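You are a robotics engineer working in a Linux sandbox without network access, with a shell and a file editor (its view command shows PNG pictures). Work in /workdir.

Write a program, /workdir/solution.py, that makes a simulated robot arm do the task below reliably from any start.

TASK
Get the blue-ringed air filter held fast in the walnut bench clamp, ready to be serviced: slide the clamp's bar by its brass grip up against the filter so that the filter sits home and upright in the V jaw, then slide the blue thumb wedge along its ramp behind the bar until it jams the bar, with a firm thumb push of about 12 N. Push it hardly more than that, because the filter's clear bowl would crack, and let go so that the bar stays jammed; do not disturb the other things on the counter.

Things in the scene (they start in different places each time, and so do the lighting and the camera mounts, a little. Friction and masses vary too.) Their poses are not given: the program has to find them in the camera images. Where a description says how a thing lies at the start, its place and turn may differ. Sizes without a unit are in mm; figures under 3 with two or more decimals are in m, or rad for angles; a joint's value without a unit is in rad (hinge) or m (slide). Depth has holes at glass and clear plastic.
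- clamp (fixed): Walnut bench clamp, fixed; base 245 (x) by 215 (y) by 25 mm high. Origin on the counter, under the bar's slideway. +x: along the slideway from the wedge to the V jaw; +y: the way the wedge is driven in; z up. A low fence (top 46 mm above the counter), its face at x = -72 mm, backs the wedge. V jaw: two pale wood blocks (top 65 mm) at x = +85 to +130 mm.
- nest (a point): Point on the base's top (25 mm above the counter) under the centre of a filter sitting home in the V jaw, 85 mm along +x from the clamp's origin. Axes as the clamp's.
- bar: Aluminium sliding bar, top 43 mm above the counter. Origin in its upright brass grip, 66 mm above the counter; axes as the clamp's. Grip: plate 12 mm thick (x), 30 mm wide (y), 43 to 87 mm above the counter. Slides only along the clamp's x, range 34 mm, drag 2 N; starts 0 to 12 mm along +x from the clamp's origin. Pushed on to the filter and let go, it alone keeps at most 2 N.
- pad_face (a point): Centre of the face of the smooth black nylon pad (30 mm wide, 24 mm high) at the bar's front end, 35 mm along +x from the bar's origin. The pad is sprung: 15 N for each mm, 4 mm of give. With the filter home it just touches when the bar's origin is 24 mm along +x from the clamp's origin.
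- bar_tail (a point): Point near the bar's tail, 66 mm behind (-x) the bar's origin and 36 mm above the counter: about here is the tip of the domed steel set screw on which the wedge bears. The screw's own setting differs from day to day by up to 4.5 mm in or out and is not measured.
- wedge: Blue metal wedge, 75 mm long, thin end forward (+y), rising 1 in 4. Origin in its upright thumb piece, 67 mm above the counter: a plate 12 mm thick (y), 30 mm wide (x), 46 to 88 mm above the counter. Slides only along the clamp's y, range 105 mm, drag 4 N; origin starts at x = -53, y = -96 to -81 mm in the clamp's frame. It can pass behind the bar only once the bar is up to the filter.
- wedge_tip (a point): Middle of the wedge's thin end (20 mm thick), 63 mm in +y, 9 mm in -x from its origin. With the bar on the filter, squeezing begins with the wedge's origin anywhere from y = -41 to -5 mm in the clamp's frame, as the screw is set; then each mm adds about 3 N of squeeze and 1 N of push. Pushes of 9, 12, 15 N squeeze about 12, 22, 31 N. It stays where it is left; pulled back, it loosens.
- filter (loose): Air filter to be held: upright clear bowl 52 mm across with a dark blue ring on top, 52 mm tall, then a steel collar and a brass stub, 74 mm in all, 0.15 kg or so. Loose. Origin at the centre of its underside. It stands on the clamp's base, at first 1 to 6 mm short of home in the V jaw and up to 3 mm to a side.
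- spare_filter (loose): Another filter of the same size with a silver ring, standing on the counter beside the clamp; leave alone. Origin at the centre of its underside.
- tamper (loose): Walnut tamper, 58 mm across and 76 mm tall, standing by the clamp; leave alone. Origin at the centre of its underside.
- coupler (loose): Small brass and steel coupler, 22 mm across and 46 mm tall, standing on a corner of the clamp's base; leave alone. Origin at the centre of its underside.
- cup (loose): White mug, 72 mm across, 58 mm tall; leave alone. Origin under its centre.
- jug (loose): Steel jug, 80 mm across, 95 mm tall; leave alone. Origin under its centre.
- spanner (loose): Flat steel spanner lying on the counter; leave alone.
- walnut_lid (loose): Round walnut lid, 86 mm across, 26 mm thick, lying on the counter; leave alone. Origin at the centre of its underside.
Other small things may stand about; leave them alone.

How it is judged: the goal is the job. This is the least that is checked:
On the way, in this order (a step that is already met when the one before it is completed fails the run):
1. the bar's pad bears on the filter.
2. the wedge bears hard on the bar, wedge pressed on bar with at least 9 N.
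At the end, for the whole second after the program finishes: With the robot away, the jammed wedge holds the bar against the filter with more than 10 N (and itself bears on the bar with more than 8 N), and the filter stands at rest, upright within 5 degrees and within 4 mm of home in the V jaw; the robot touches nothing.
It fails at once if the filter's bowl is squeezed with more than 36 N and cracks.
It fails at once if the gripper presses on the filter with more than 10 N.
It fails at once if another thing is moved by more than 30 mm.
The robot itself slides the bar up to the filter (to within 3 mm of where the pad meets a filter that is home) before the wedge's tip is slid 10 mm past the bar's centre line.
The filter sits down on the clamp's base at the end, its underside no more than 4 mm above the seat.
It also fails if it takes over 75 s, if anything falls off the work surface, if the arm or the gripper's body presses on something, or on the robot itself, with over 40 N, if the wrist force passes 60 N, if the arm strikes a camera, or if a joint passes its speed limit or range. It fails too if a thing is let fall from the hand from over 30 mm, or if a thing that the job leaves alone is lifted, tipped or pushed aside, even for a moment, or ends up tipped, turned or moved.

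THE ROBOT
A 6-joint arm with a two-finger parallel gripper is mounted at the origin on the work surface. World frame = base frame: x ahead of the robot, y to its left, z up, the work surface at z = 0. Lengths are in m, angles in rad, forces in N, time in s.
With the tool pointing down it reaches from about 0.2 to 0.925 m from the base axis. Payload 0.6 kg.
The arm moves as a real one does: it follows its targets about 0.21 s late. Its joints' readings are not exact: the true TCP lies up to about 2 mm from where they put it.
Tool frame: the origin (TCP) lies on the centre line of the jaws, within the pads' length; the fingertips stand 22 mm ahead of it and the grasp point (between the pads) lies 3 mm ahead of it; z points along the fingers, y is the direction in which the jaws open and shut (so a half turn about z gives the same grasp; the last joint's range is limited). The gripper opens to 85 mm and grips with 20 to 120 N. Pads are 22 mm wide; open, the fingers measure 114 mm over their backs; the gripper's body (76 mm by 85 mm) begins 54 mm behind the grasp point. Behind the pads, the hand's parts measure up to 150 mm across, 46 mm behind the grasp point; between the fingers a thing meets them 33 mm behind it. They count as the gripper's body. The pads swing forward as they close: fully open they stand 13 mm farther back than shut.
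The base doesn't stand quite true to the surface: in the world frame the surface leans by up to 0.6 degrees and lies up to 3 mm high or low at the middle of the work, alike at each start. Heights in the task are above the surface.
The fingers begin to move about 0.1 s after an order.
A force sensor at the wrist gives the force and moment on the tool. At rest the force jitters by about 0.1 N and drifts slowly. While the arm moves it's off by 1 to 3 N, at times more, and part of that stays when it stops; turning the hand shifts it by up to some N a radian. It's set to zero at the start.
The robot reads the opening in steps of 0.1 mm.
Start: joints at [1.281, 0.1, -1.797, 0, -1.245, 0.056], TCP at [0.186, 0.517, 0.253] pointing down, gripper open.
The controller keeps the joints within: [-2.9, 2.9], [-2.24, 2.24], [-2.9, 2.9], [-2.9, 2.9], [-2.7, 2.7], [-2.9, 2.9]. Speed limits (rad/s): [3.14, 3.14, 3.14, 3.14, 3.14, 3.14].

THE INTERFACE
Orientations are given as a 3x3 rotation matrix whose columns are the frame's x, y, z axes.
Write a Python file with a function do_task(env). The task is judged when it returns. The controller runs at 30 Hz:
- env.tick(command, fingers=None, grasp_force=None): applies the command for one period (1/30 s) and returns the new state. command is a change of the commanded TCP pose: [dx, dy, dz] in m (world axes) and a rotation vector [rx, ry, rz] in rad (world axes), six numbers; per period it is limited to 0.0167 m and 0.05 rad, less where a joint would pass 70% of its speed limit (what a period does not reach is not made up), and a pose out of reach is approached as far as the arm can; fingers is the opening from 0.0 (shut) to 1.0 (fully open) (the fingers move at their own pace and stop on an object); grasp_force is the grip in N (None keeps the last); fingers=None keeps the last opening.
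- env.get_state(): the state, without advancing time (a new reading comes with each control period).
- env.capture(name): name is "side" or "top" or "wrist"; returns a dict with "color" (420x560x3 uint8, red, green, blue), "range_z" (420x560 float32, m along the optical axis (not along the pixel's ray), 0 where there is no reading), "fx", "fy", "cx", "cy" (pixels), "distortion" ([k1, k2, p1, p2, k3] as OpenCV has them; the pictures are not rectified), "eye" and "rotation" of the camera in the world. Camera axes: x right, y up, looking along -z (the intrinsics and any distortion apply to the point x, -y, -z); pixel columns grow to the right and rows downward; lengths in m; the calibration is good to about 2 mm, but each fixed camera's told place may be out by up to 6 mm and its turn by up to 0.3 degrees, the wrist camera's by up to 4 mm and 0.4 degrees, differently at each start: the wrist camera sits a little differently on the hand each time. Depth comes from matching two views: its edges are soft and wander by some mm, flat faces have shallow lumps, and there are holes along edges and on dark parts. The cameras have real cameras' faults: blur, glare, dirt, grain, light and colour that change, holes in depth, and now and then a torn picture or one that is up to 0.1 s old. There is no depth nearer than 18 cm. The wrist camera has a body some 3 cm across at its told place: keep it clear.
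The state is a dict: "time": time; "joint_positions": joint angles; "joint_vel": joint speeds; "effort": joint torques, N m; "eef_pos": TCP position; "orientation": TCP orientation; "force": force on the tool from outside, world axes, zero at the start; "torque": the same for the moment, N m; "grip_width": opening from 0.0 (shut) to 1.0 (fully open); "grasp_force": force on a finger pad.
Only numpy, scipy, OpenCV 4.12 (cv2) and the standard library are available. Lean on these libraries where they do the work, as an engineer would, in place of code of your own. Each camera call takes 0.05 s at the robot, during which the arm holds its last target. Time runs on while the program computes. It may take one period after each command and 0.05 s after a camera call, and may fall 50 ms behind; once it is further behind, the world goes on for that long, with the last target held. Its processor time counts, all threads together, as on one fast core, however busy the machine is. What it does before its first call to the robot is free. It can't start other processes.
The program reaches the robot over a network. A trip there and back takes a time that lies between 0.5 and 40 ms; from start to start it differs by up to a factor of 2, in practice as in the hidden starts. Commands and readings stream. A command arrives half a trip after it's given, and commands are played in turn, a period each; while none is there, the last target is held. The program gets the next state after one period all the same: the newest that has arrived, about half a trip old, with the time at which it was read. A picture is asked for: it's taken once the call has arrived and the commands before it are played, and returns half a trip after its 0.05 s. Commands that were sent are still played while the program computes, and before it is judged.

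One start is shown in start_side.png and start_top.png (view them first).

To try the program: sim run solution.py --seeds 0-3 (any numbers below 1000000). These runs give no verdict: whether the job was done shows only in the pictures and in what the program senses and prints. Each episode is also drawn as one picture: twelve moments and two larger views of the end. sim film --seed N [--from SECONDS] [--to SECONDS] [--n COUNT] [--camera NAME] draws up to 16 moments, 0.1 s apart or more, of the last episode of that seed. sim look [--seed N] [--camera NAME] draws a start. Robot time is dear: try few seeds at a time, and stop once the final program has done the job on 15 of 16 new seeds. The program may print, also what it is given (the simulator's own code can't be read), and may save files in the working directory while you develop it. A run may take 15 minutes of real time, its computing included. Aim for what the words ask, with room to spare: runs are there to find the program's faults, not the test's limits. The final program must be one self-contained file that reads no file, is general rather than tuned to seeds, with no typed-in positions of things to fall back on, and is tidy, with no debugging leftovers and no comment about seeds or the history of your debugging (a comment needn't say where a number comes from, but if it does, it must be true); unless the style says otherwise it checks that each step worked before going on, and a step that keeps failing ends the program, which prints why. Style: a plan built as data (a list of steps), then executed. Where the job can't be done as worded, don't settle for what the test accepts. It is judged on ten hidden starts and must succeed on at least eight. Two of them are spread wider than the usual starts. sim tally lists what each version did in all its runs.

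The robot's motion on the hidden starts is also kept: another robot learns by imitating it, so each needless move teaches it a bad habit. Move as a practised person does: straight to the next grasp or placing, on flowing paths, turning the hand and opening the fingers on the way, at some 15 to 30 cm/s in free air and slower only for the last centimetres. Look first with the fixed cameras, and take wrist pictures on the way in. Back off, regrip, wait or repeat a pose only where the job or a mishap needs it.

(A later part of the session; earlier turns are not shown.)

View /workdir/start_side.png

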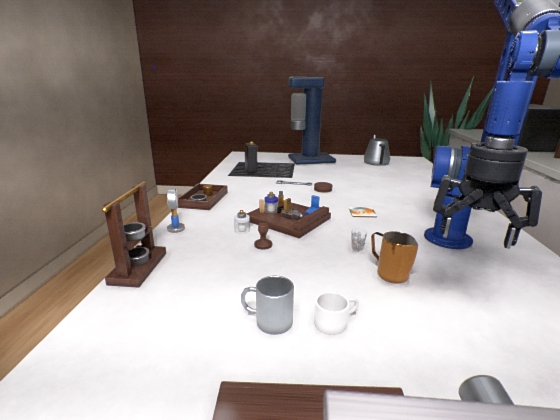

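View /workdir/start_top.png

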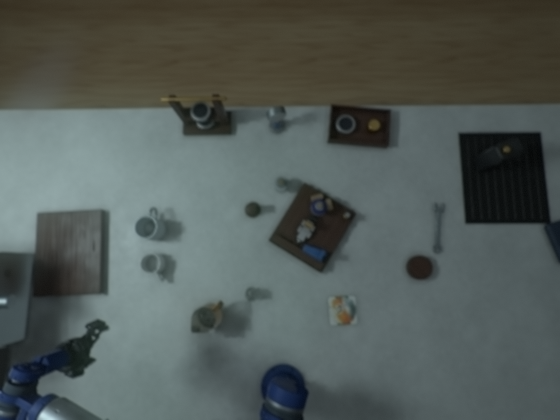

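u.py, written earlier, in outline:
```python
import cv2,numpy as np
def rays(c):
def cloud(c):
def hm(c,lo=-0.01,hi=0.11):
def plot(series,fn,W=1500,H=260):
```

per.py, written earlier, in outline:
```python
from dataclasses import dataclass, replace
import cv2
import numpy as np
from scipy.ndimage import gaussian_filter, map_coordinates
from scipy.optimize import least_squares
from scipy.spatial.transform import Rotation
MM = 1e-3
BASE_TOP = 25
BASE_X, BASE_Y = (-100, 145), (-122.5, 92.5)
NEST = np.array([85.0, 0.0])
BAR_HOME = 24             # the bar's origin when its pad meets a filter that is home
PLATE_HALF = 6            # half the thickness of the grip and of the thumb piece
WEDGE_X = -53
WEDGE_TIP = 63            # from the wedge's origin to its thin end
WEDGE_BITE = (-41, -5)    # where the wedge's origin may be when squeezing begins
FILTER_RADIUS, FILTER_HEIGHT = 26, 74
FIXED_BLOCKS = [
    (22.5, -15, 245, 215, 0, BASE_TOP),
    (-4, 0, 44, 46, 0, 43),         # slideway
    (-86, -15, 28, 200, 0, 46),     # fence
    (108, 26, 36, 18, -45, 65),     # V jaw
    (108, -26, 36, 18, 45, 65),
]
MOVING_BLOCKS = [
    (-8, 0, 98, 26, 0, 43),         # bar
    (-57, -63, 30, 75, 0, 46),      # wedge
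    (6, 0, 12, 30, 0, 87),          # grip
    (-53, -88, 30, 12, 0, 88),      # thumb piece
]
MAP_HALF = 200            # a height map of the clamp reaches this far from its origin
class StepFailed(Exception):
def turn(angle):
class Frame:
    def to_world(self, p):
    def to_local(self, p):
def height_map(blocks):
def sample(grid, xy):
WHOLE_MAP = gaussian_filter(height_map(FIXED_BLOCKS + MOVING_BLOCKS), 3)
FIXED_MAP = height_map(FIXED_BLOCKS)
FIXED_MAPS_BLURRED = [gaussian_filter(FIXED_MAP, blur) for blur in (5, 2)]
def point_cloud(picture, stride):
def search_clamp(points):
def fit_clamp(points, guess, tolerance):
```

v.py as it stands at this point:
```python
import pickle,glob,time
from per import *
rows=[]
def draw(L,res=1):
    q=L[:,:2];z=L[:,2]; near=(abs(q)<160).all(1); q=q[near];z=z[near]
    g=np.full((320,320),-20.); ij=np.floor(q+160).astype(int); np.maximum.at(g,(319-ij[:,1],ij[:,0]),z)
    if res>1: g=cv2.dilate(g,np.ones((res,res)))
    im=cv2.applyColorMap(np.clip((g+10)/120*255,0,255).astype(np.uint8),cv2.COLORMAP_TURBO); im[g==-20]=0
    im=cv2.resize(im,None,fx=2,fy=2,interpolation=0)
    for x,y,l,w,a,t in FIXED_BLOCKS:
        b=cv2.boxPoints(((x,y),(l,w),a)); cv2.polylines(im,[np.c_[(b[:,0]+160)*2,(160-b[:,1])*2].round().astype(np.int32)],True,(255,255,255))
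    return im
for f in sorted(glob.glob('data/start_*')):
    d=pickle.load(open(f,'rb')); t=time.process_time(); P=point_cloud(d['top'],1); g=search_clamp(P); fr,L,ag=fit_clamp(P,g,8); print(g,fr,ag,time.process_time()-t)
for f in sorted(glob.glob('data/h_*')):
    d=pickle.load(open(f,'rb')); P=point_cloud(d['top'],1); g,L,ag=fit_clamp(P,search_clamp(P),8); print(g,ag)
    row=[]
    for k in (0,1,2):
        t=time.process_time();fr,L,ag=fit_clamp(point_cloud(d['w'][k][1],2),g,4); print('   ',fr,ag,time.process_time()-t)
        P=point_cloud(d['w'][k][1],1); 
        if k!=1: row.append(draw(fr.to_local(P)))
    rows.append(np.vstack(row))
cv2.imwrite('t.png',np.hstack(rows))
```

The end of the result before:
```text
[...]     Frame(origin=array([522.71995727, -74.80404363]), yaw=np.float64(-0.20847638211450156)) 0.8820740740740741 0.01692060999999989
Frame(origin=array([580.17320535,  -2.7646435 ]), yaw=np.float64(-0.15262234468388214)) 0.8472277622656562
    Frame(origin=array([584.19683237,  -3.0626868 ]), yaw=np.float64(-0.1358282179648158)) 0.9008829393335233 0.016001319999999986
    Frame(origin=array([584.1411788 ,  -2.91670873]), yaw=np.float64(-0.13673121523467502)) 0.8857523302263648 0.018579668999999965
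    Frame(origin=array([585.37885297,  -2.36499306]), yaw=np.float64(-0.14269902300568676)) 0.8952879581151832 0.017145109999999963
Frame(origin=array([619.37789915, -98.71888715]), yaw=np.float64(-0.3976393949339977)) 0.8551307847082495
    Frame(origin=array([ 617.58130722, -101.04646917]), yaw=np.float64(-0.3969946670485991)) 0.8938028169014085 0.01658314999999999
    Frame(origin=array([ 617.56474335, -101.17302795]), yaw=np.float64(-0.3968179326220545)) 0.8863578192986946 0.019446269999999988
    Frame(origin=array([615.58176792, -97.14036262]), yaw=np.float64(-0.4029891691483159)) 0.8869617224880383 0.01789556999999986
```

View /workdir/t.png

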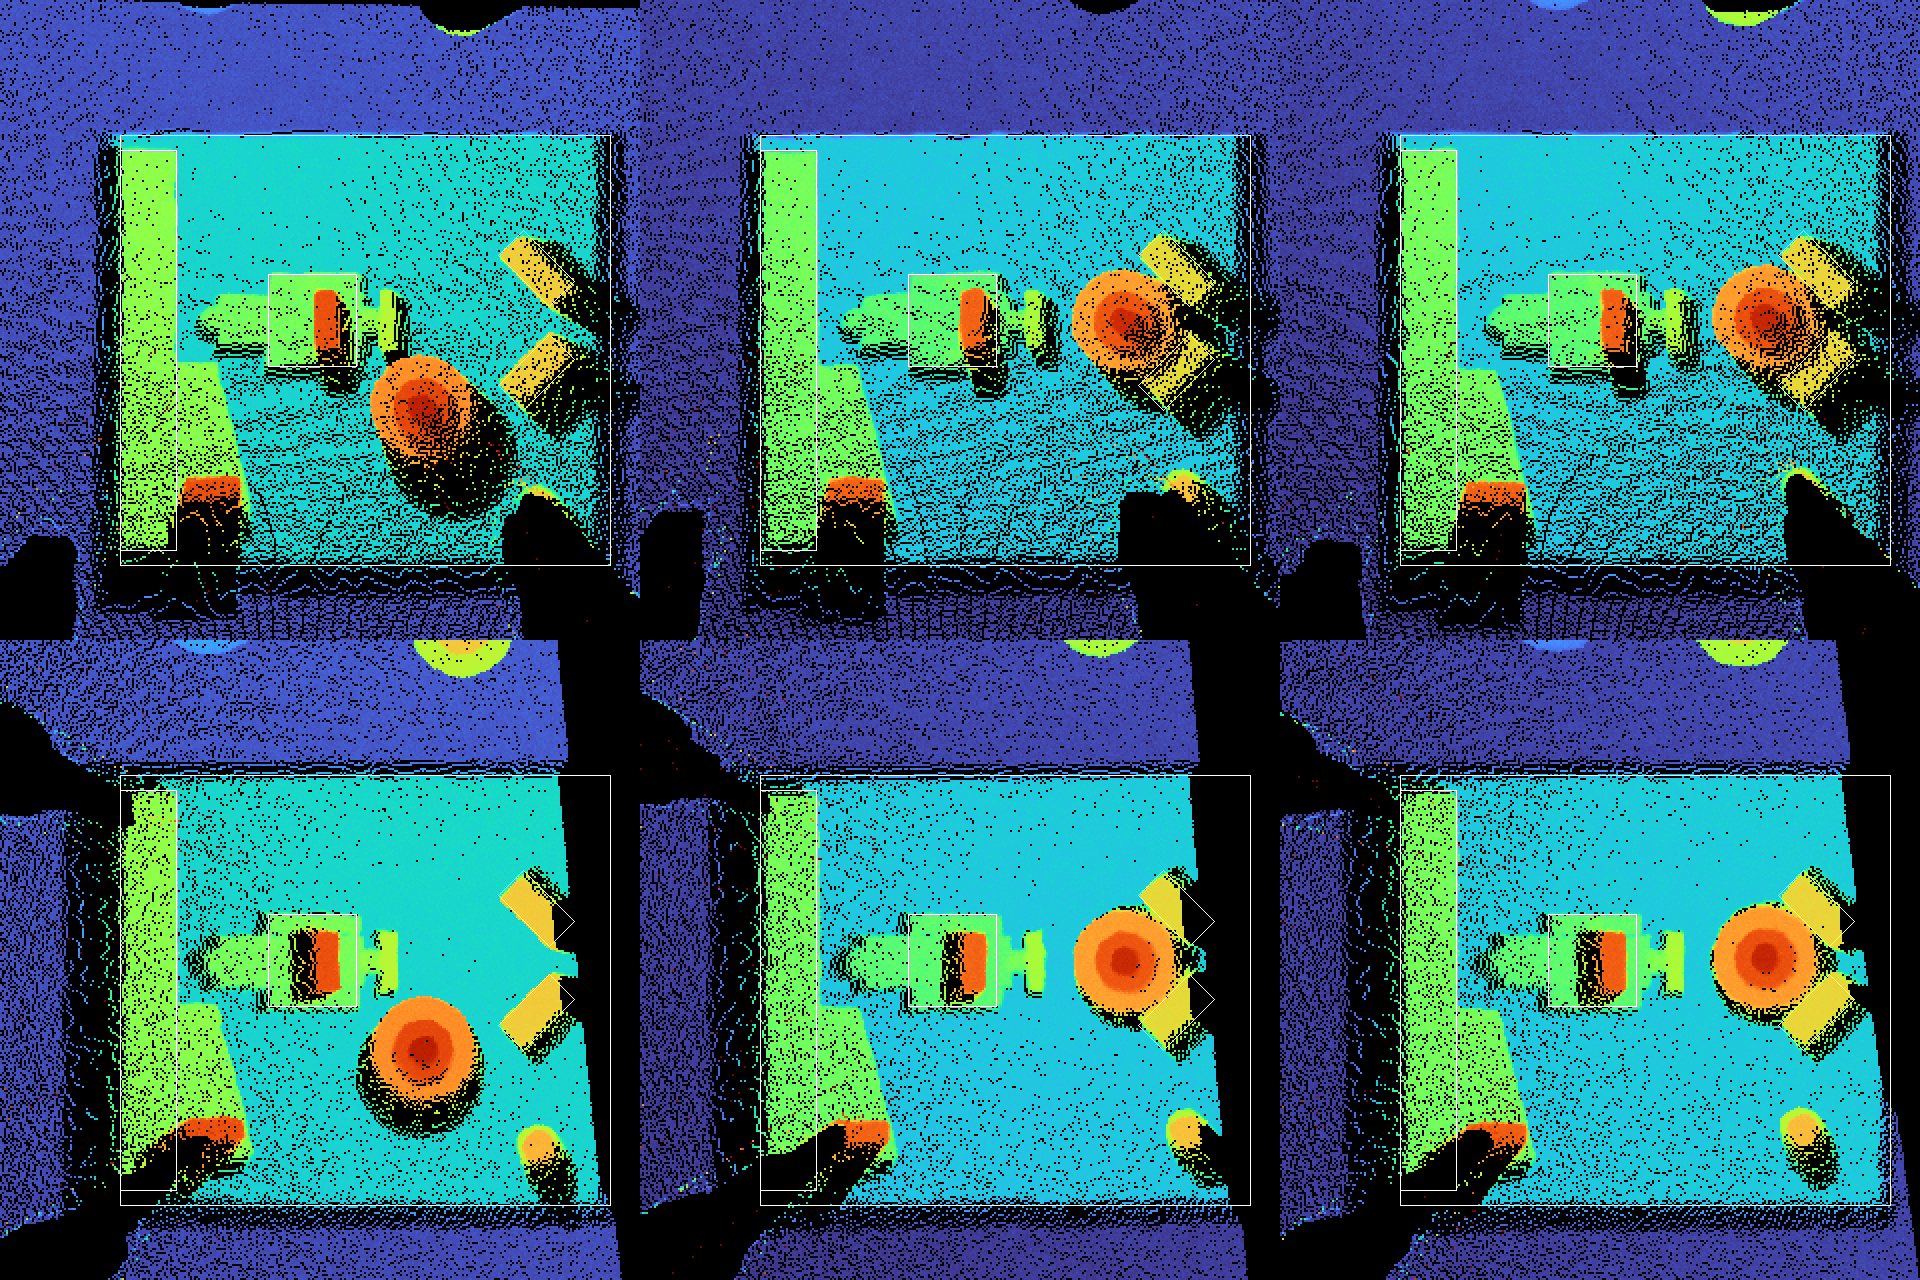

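```bash
cd /workdir; cat > exp1.py <<'E'

import pickle
def down(y): return np.array([[np.cos(y),np.sin(y),0],[np.sin(y),-np.cos(y),0],[0,0,-1]])
def do_task(env):
    s=env.get_state(); log=[]; d={'log':log}
    P=point_cloud(env.capture('top'),1); fr,L,ag=fit_clamp(P,search_clamp(P),8)
    cur=[s['eef_pos']/MM,s['orientation'].copy()]; st=[s]; ph=['']
    def tick(dp,dr=np.zeros(3),f=None,g=None):
        st[0]=env.tick(np.r_[dp*MM,dr],f,g); cur[0]=cur[0]+dp; log.append((ph[0],cur[0],st[0]))
    def go(p,T,yaw=None,f=None,hold=0,g=None):
        R=cur[1] if yaw is None else down(fr.yaw+yaw)
        dp=fr.to_world(np.array(p,float))-cur[0]; dr=Rotation.from_matrix(R@cur[1].T).as_rotvec(); n=int(T*30)
        u=np.linspace(0,1,n+1); u=10*u**3-15*u**4+6*u**5
        for du in list(np.diff(u))+[0]*hold: tick(dp*du,dr*du,f,g)
        cur[1]=R
    go((-20,0,200),3.2,np.pi/2,0.,8,60)
    fr,L,ag=fit_clamp(point_cloud(env.capture('wrist'),2),fr,4); d['fr']=(fr.origin,fr.yaw)
    m=(L[:,2]>82)&(abs(L[:,0]-5)<25)&(abs(L[:,1])<20); bx=np.median(L[m,0]); print('bar',bx)
    go((bx-26,0,86),1.,np.pi/2,hold=12)
    ex=np.r_[turn(fr.yaw)[:,0],0];ey=np.r_[turn(fr.yaw)[:,1],0]
    ph[0]='bar'; f0=st[0]['force']
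    while -(st[0]['force']-f0)@ex<6 and fr.to_local(cur[0])[0]<20:
        tick(ex*(20 if fr.to_local(cur[0])[0]<-2 else 5)/30)
    for _ in range(15): tick(0*ex)
    ph[0]='';go((-5,0,120),.6); go((-53,-122,120),1.); go((-53,-122,86),.5,hold=12)
    ph[0]='wedge'; f0=st[0]['force']
    while (F:=-(st[0]['force']-f0)@ey)<11.3 and (y:=fr.to_local(cur[0])[1])<0:
        tick(ey*(50 if y<-64 else np.clip(2*(12-F),3,18))/30)
    for _ in range(15): tick(0*ex)
    for _ in range(15): tick(-ey*20/30)
    for _ in range(12): tick(0*ex)
    ph[0]='';go((-53,-60,200),1.,hold=8)
    d['w']=env.capture('wrist')
    pickle.dump(d,open('data/e_%d.pkl'%fr.origin[0],'wb'))
E
cat per.py exp1.py > probe3.py; sim run probe3.py --seeds 1-2
cat > v.py <<'E'
import pickle,glob
from u import *
from per import *
S=[]
for f in sorted(glob.glob('data/e_*')):
    d=pickle.load(open(f,'rb')); fr=Frame(*d['fr'])
    for ph,k in(('bar',0),('wedge',1)):
        L=[l for l in d['log'] if l[0]==ph]; t=[l[2]['time'] for l in L]
        cmd=fr.to_local(np.array([l[1] for l in L])); pos=fr.to_local(np.array([l[2]['eef_pos']/MM for l in L])); F=np.array([l[2]['force'] for l in L]); F=-np.c_[F[:,:2]@turn(fr.yaw),F[:,2]]
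        S+=[(f+ph+' cmd,pos',t,[cmd[:,k],pos[:,k]]),('F',t,F.T)]
        if ph=='bar': print(np.c_[cmd[:,0],pos[:,0],F][-32:].round(2))
        else: print(np.c_[cmd[:,1],pos[:,1],F][30::4].round(2))
plot(S,'s.png',H=230)
E
python3 v.py
```

View /workdir/s.png

```text
seed 1: ran (19.41 s, 0.05 s of it while the program computed)
  peaks (forces smoothed over 0.04 s; joint_speed as a share of its limit): {'wrist_N': 13.25, 'joint_speed': 0.31}
  printed:
    bar -0.36896917359448583
seed 2: ran (19.39 s, 0.06 s of it while the program computed)
  peaks (forces smoothed over 0.04 s; joint_speed as a share of its limit): {'wrist_N': 12.23, 'joint_speed': 0.3}
  printed:
    bar 5.942691714569147
seed 1 drawn, picture: /workdir/pics/film_13_1.png
seed 2 drawn, picture: /workdir/pics/film_13_2.png
2 run
[[ 6.8   6.02 -1.95 -0.48  0.74]
 [ 6.96  6.19 -1.82 -0.35  0.98]
 [ 7.13  6.38 -1.89 -0.6   0.76]
 [ 7.3   6.53 -2.02 -0.39  0.84]
 [ 7.46  6.74 -2.09 -0.4   0.69]
 [ 7.63  6.9  -2.05 -0.44  0.81]
 [ 7.8   7.03 -1.59 -0.5   0.89]
 [ 7.96  7.09 -1.43 -0.52  0.48]
 [ 8.13  7.2  -1.15 -0.63  0.43]
 [ 8.3   7.39 -1.36 -0.79  0.35]
 [ 8.46  7.58 -0.84 -0.19  0.29]
 [ 8.63  7.59 -0.27 -0.43 -0.6 ]
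 [ 8.8   7.62 -0.02 -0.42 -0.71]
 [ 8.96  7.71  0.69 -0.64 -0.9 ]
 [ 9.13  7.75  1.1  -0.51 -1.28]
 [ 9.3   7.78  1.61 -0.49 -1.89]
 [ 9.46  7.84  1.94 -0.74 -1.99]
 [ 9.46  7.87  2.37 -0.56 -2.33]
 [ 9.46  7.91  2.67 -0.77 -2.75]
 [ 9.46  7.96  3.23 -0.75 -3.11]
 [ 9.46  7.97  3.56 -0.74 -3.31]
 [ 9.46  8.01  3.84 -0.66 -3.55]
 [ 9.46  8.03  4.02 -0.72 -3.77]
 [ 9.46  8.06  4.19 -0.83 -3.83]
 [ 9.46  8.07  4.14 -0.9  -4.03]
 [ 9.46  8.07  4.33 -0.83 -4.15]
 [ 9.46  8.1   4.43 -0.86 -4.17]
 [ 9.46  8.08  4.5  -0.89 -4.05]
 [ 9.46  8.09  4.59 -0.9  -4.23]
 [ 9.46  8.09  4.57 -1.   -4.11]
 [ 9.46  8.07  4.58 -0.94 -4.21]
 [ 9.46  8.1   4.55 -0.94 -4.13]]
[[-7.033e+01 -8.227e+01 -5.990e+00  1.810e+00  2.160e+00]
 [-6.367e+01 -7.537e+01 -5.590e+00  2.100e+00  2.010e+00]
 [-6.161e+01 -6.865e+01 -7.060e+00  1.720e+00  2.880e+00]
 [-5.951e+01 -6.380e+01 -7.390e+00  1.820e+00  3.070e+00]
 [-5.740e+01 -6.099e+01 -7.400e+00  1.280e+00  2.700e+00]
 [-5.522e+01 -5.883e+01 -7.690e+00  1.810e+00  2.840e+00]
 [-5.311e+01 -5.671e+01 -7.850e+00  1.510e+00  2.910e+00]
 [-5.101e+01 -5.457e+01 -7.690e+00  1.590e+00  2.770e+00]
 [-4.891e+01 -5.247e+01 -7.840e+00  1.830e+00  3.430e+00]
 [-4.684e+01 -5.035e+01 -7.670e+00  1.910e+00  2.880e+00]
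 [-4.479e+01 -4.828e+01 -7.570e+00  1.800e+00  2.970e+00]
 [-4.267e+01 -4.621e+01 -7.560e+00  1.920e+00  2.530e+00]
 [-4.057e+01 -4.414e+01 -8.000e+00  1.780e+00  2.250e+00]
 [-3.846e+01 -4.205e+01 -7.660e+00  1.740e+00  2.780e+00]
 [-3.631e+01 -3.994e+01 -7.620e+00  1.360e+00  3.420e+00]
 [-3.429e+01 -3.807e+01 -7.600e+00  3.550e+00  3.270e+00]
 [-3.288e+01 -3.656e+01 -7.880e+00  5.380e+00  3.650e+00]
 [-3.193e+01 -3.530e+01 -8.040e+00  6.690e+00  3.810e+00]
 [-3.125e+01 -3.440e+01 -7.950e+00  7.660e+00  4.140e+00]
 [-3.080e+01 -3.374e+01 -7.800e+00  8.510e+00  4.470e+00]
 [-3.040e+01 -3.333e+01 -8.090e+00  8.750e+00  4.720e+00]
 [-3.010e+01 -3.299e+01 -8.040e+00  9.490e+00  4.820e+00]
 [-3.010e+01 -3.272e+01 -8.200e+00  9.420e+00  4.810e+00]
 [-3.010e+01 -3.253e+01 -7.930e+00  9.030e+00  4.850e+00]
 [-3.010e+01 -3.247e+01 -8.110e+00  9.110e+00  4.970e+00]
 [-3.144e+01 -3.246e+01 -8.120e+00  8.940e+00  4.880e+00]
 [-3.410e+01 -3.246e+01 -8.120e+00  8.420e+00  5.080e+00]
 [-3.677e+01 -3.255e+01 -7.820e+00  2.400e+00  3.230e+00]
 [-3.944e+01 -3.287e+01 -4.500e+00 -2.880e+00  2.000e-02]
 [-4.010e+01 -3.516e+01 -4.300e+00 -2.560e+00 -4.000e-02]
 [-4.010e+01 -3.770e+01 -4.520e+00 -2.610e+00  1.600e-01]
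 [-4.010e+01 -3.893e+01 -4.250e+00 -2.640e+00  5.000e-02]]
[[ 3.61  2.25  2.26  1.65 -0.18]
 [ 3.78  2.43  2.43  1.74 -0.1 ]
 [ 3.94  2.61  2.64  1.7  -0.1 ]
 [ 4.11  2.68  3.18  1.6  -0.85]
 [ 4.28  2.75  3.1   1.56 -0.89]
 [ 4.44  2.91  3.28  1.74 -0.62]
 [ 4.61  3.07  3.35  1.92 -0.75]
 [ 4.78  3.29  3.32  2.19 -0.7 ]
 [ 4.94  3.49  3.28  2.34 -0.94]
 [ 5.11  3.68  3.43  2.05 -0.6 ]
 [ 5.28  3.88  3.86  2.14 -0.22]
 [ 5.44  4.06  3.63  1.94 -0.45]
 [ 5.61  4.11  4.54  1.81 -1.08]
 [ 5.78  4.17  4.76  1.89 -1.31]
 [ 5.94  4.22  5.35  2.07 -1.56]
 [ 6.11  4.28  5.71  1.86 -1.73]
 [ 6.28  4.33  6.25  1.87 -2.13]
 [ 6.28  4.36  6.51  1.87 -2.55]
 [ 6.28  4.41  6.83  1.81 -3.04]
 [ 6.28  4.46  7.27  1.89 -3.14]
 [ 6.28  4.48  7.6   2.04 -3.36]
 [ 6.28  4.51  8.1   2.01 -3.41]
 [ 6.28  4.52  8.24  2.05 -3.6 ]
 [ 6.28  4.54  8.31  1.92 -3.7 ]
 [ 6.28  4.55  8.44  2.09 -3.76]
 [ 6.28  4.55  8.67  2.24 -3.67]
 [ 6.28  4.53  8.58  2.18 -3.85]
 [ 6.28  4.57  8.63  2.02 -3.85]
 [ 6.28  4.57  8.48  2.12 -3.84]
 [ 6.28  4.57  8.59  2.14 -3.99]
 [ 6.28  4.57  8.62  2.04 -3.94]
 [ 6.28  4.56  8.59  2.03 -3.95]]
[[-7.033e+01 -8.184e+01 -5.500e-01  4.550e+00  4.800e-01]
 [-6.367e+01 -7.480e+01 -3.100e-01  4.290e+00  1.800e-01]
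 [-6.155e+01 -6.808e+01 -1.040e+00  4.710e+00  3.100e-01]
 [-5.943e+01 -6.332e+01 -1.020e+00  3.940e+00  1.500e-01]
 [-5.728e+01 -6.058e+01 -9.700e-01  4.300e+00  1.000e+00]
 [-5.514e+01 -5.835e+01 -1.610e+00  4.420e+00  1.050e+00]
 [-5.305e+01 -5.621e+01 -1.300e+00  4.220e+00  8.000e-01]
 [-5.094e+01 -5.406e+01 -1.860e+00  4.780e+00  7.400e-01]
 [-4.890e+01 -5.192e+01 -1.380e+00  4.780e+00  3.500e-01]
 [-4.685e+01 -4.981e+01 -1.840e+00  3.990e+00  6.900e-01]
 [-4.466e+01 -4.775e+01 -1.630e+00  4.370e+00  8.000e-01]
 [-4.257e+01 -4.562e+01 -1.960e+00  4.340e+00  5.900e-01]
 [-4.045e+01 -4.350e+01 -2.240e+00  4.600e+00  5.400e-01]
 [-3.834e+01 -4.135e+01 -2.180e+00  3.990e+00  5.600e-01]
 [-3.622e+01 -3.926e+01 -2.460e+00  4.500e+00  6.300e-01]
 [-3.412e+01 -3.712e+01 -2.540e+00  4.610e+00  6.700e-01]
 [-3.206e+01 -3.504e+01 -2.840e+00  4.530e+00  3.800e-01]
 [-2.997e+01 -3.295e+01 -3.360e+00  4.610e+00  3.500e-01]
 [-2.786e+01 -3.086e+01 -3.060e+00  4.240e+00  1.200e-01]
 [-2.577e+01 -2.878e+01 -3.630e+00  4.220e+00  4.000e-02]
 [-2.362e+01 -2.667e+01 -2.990e+00  4.350e+00  2.500e-01]
 [-2.145e+01 -2.456e+01 -3.520e+00  4.470e+00  2.700e-01]
 [-1.966e+01 -2.281e+01 -3.450e+00  7.110e+00 -1.600e-01]
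 [-1.839e+01 -2.141e+01 -3.060e+00  7.930e+00 -1.010e+00]
 [-1.738e+01 -2.039e+01 -3.030e+00  9.320e+00 -1.180e+00]
 [-1.671e+01 -1.954e+01 -2.910e+00  1.036e+01 -1.350e+00]
 [-1.627e+01 -1.896e+01 -2.910e+00  1.098e+01 -1.610e+00]
 [-1.587e+01 -1.853e+01 -2.530e+00  1.078e+01 -1.440e+00]
 [-1.547e+01 -1.826e+01 -2.770e+00  1.139e+01 -1.900e+00]
 [-1.537e+01 -1.795e+01 -2.940e+00  1.173e+01 -2.000e+00]
 [-1.537e+01 -1.776e+01 -2.600e+00  1.152e+01 -2.050e+00]
 [-1.537e+01 -1.765e+01 -2.840e+00  1.167e+01 -2.000e+00]
 [-1.537e+01 -1.767e+01 -2.720e+00  1.176e+01 -2.070e+00]
 [-1.804e+01 -1.766e+01 -2.640e+00  1.169e+01 -1.950e+00]
 [-2.071e+01 -1.771e+01 -2.020e+00  8.070e+00 -1.840e+00]
 [-2.337e+01 -1.780e+01 -1.550e+00  3.260e+00 -2.430e+00]
 [-2.537e+01 -1.884e+01 -1.800e-01  2.200e-01  7.000e-02]
 [-2.537e+01 -2.150e+01 -4.500e-01  4.000e-01 -2.100e-01]
 [-2.537e+01 -2.336e+01 -4.000e-02  2.400e-01  6.000e-02]]
```

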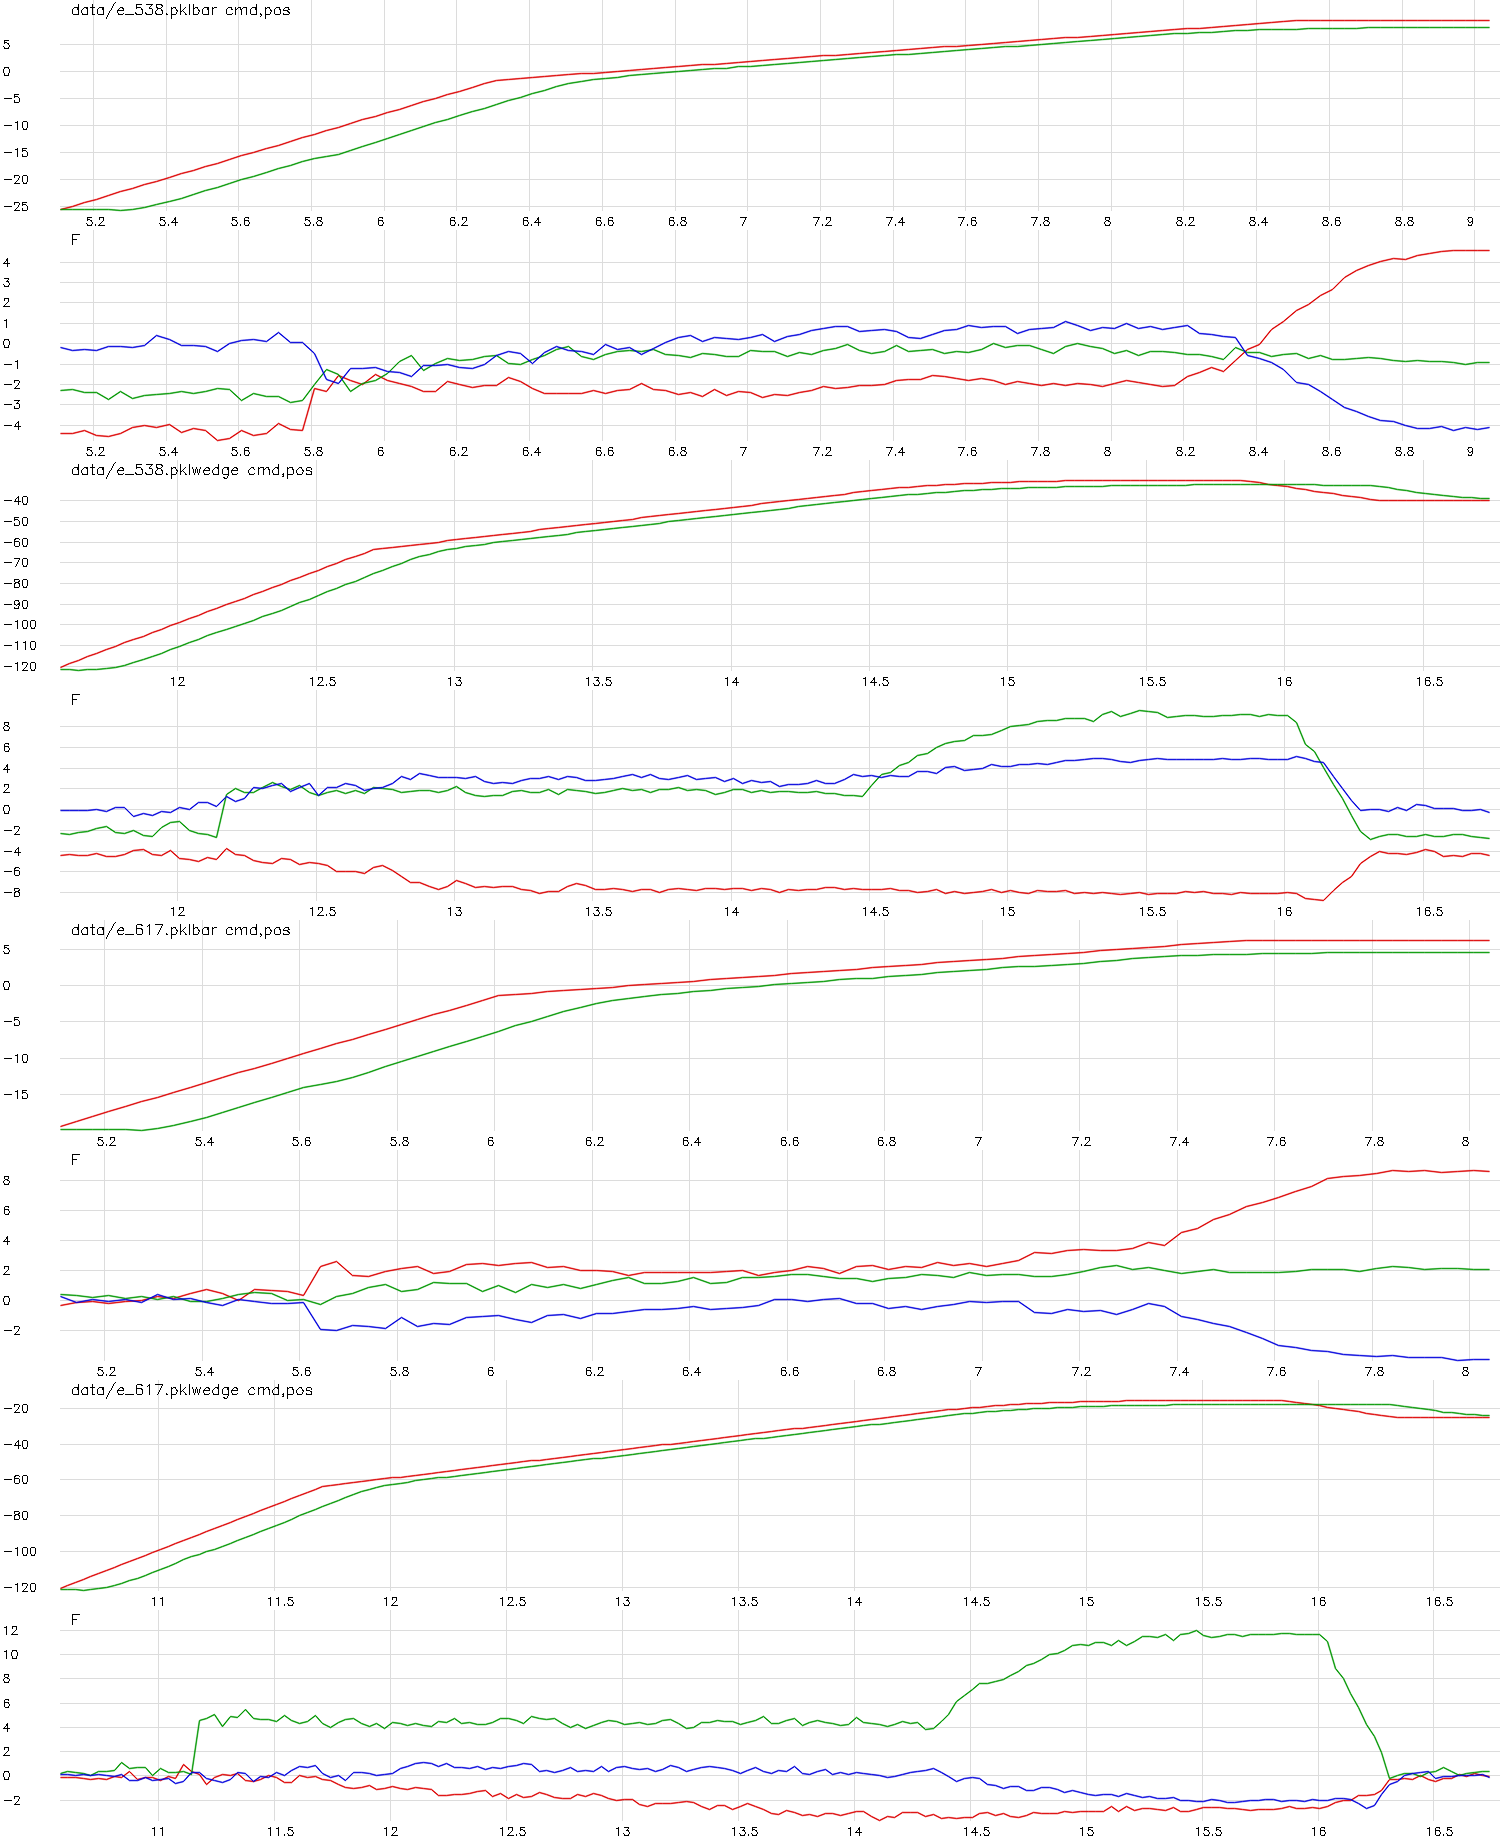

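View /workdir/pics/film_13_1.png

```bash
cd /workdir; python3 - <<'E'
s=open('exp1.py').read()
s=s[:s.index("    go((-20,0,200)")]+'''
    m=(L[:,2]>80)&(L[:,0]>15)&(abs(L[:,1])<80); c=np.median(L[m,:2],axis=0); print('top',c,np.sort(L[m,2])[-10:])
    go((c[0],c[1]-25,200),3.2,np.pi/2,48/85,8,20)
    d['w0']=w=env.capture('wrist')
    fr,L,ag=fit_clamp(point_cloud(w,2),fr,4); d['fr']=(fr.origin,fr.yaw)
    m=(L[:,2]>95)&(np.hypot(*(L[:,:2]-c).T)<20); c=np.median(L[m,:2],axis=0); print('wrist',c)
    go((*c,108),1.2,np.pi/2,hold=12); ph[0]='down'; f0=st[0]['force']
    while (st[0]['force']-f0)[2]<1.5 and cur[0][2]>88: tick(np.array([0,0,-5/30]))
    for _ in range(9): tick(np.array([0,0,.4]))
    for _ in range(9): tick(np.zeros(3))
    ph[0]='close'; w=48
    while st[0]['grasp_force']<3 and w>8:
        w-=.3 if w>36 else .1; tick(np.zeros(3),f=w/85); log[-1]+=(w,)
    for _ in range(15): tick(np.zeros(3)); log[-1]+=(w,)
    ph[0]='lift'; go((*c,cur[0][2]+10),.6,hold=20); go((*c,cur[0][2]-10),.6,hold=10)
    d['w']=env.capture('wrist')
    pickle.dump(d,open('data/g_%d.pkl'%fr.origin[0],'wb'))
'''
open('probe4.py','w').write(open('per.py').read()+s)
E
sim run probe4.py --seeds 3
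cat > v.py <<'E'
import pickle,glob
from u import *
np.set_printoptions(suppress=True,linewidth=150)
d=pickle.load(open(glob.glob('data/g_*')[0],'rb'))
L=[l for l in d['log'] if l[0]]; t=[l[2]['time'] for l in L]
plot([('z',t,[[l[1][2] for l in L],[l[2]['eef_pos'][2]*1000 for l in L]]),('F',t,np.array([l[2]['force'] for l in L]).T),('w',t,[[l[2]['grip_width']*85 for l in L]]),('g',t,[[l[2]['grasp_force'] for l in L]])],'s.png')
print(np.array([(l[3],l[2]['grip_width']*85,l[2]['grasp_force']) for l in L if len(l)>3])[-60:].round(2))
cv2.imwrite('t.png',np.hstack([d['w0']['color'],d['w']['color']])[:,:,::-1])
E
python3 v.py
```

View /workdir/s.png

View /workdir/t.png

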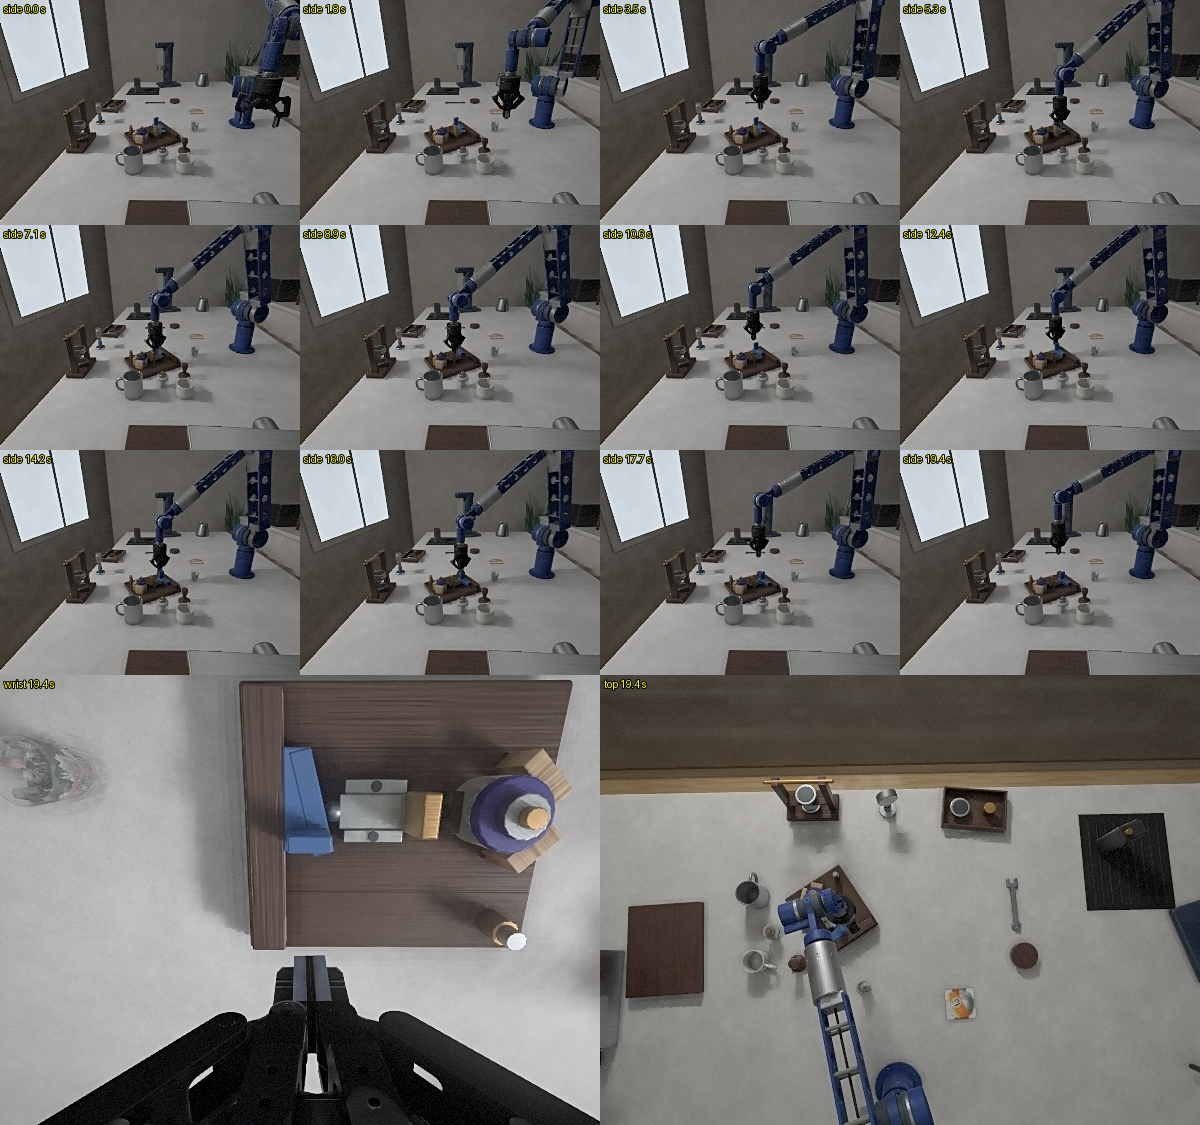

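```text
seed 3: ran (16.52 s)
  peaks (forces smoothed over 0.04 s; joint_speed as a share of its limit): {'wrist_N': 5.78, 'joint_speed': 0.34}
  printed:
    top [ 52.25378564 -43.69059448] [90.86462414 91.70746357 91.96644956 92.48728257 92.83036828 92.89412014
     93.01053113 93.05717482 93.891346   94.8077882 ]
    wrist [ 51.72350557 -43.05450169]
seed 3 drawn, picture: /workdir/pics/film_14_3.png
1 run
[[33.5  33.87  0.  ]
 [33.4  33.76  0.  ]
 [33.3  33.76  0.  ]
 [33.2  33.66  0.  ]
 [33.1  33.55  0.  ]
 [33.   33.44  0.  ]
 [32.9  33.34  0.  ]
 [32.8  33.23  0.  ]
 [32.7  33.13  0.  ]
 [32.6  33.02  0.  ]
 [32.5  32.92  0.  ]
 [32.4  32.81  0.  ]
 [32.3  32.71  0.  ]
 [32.2  32.6   0.  ]
 [32.1  32.5   0.  ]
 [32.   32.39  0.  ]
 [31.9  32.28  0.  ]
 [31.8  32.18  0.  ]
 [31.7  32.07  0.  ]
 [31.6  31.97  0.  ]
 [31.5  31.86  0.  ]
 [31.4  31.86  0.  ]
 [31.3  31.76  0.  ]
 [31.2  31.65  0.  ]
 [31.1  31.55  0.  ]
 [31.   31.44  0.  ]
 [30.9  31.33  0.  ]
 [30.8  31.23  0.  ]
 [30.7  31.12  0.01]
 [30.6  31.02  0.02]
 [30.5  30.91  0.06]
 [30.4  30.81  0.09]
 [30.3  30.7   0.14]
 [30.2  30.6   0.16]
 [30.1  30.49  0.18]
 [30.   30.39  0.16]
 [29.9  30.28  0.17]
 [29.8  30.17  0.17]
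 [29.7  30.07  0.18]
 [29.6  29.96  0.18]
 [29.5  29.96  0.19]
 [29.4  29.86  0.43]
 [29.3  29.75  1.35]
 [29.2  29.65  2.45]
 [29.1  29.54  3.62]
 [29.1  29.54  4.84]
 [29.1  29.44  6.13]
 [29.1  29.33  7.46]
 [29.1  29.33  8.82]
 [29.1  29.33  8.88]
 [29.1  29.33  8.88]
 [29.1  29.33  8.88]
 [29.1  29.33  8.88]
 [29.1  29.33  8.88]
 [29.1  29.33  8.88]
 [29.1  29.33  8.88]
 [29.1  29.33  8.88]
 [29.1  29.33  8.88]
 [29.1  29.33  8.88]
 [29.1  29.33  8.88]]
```

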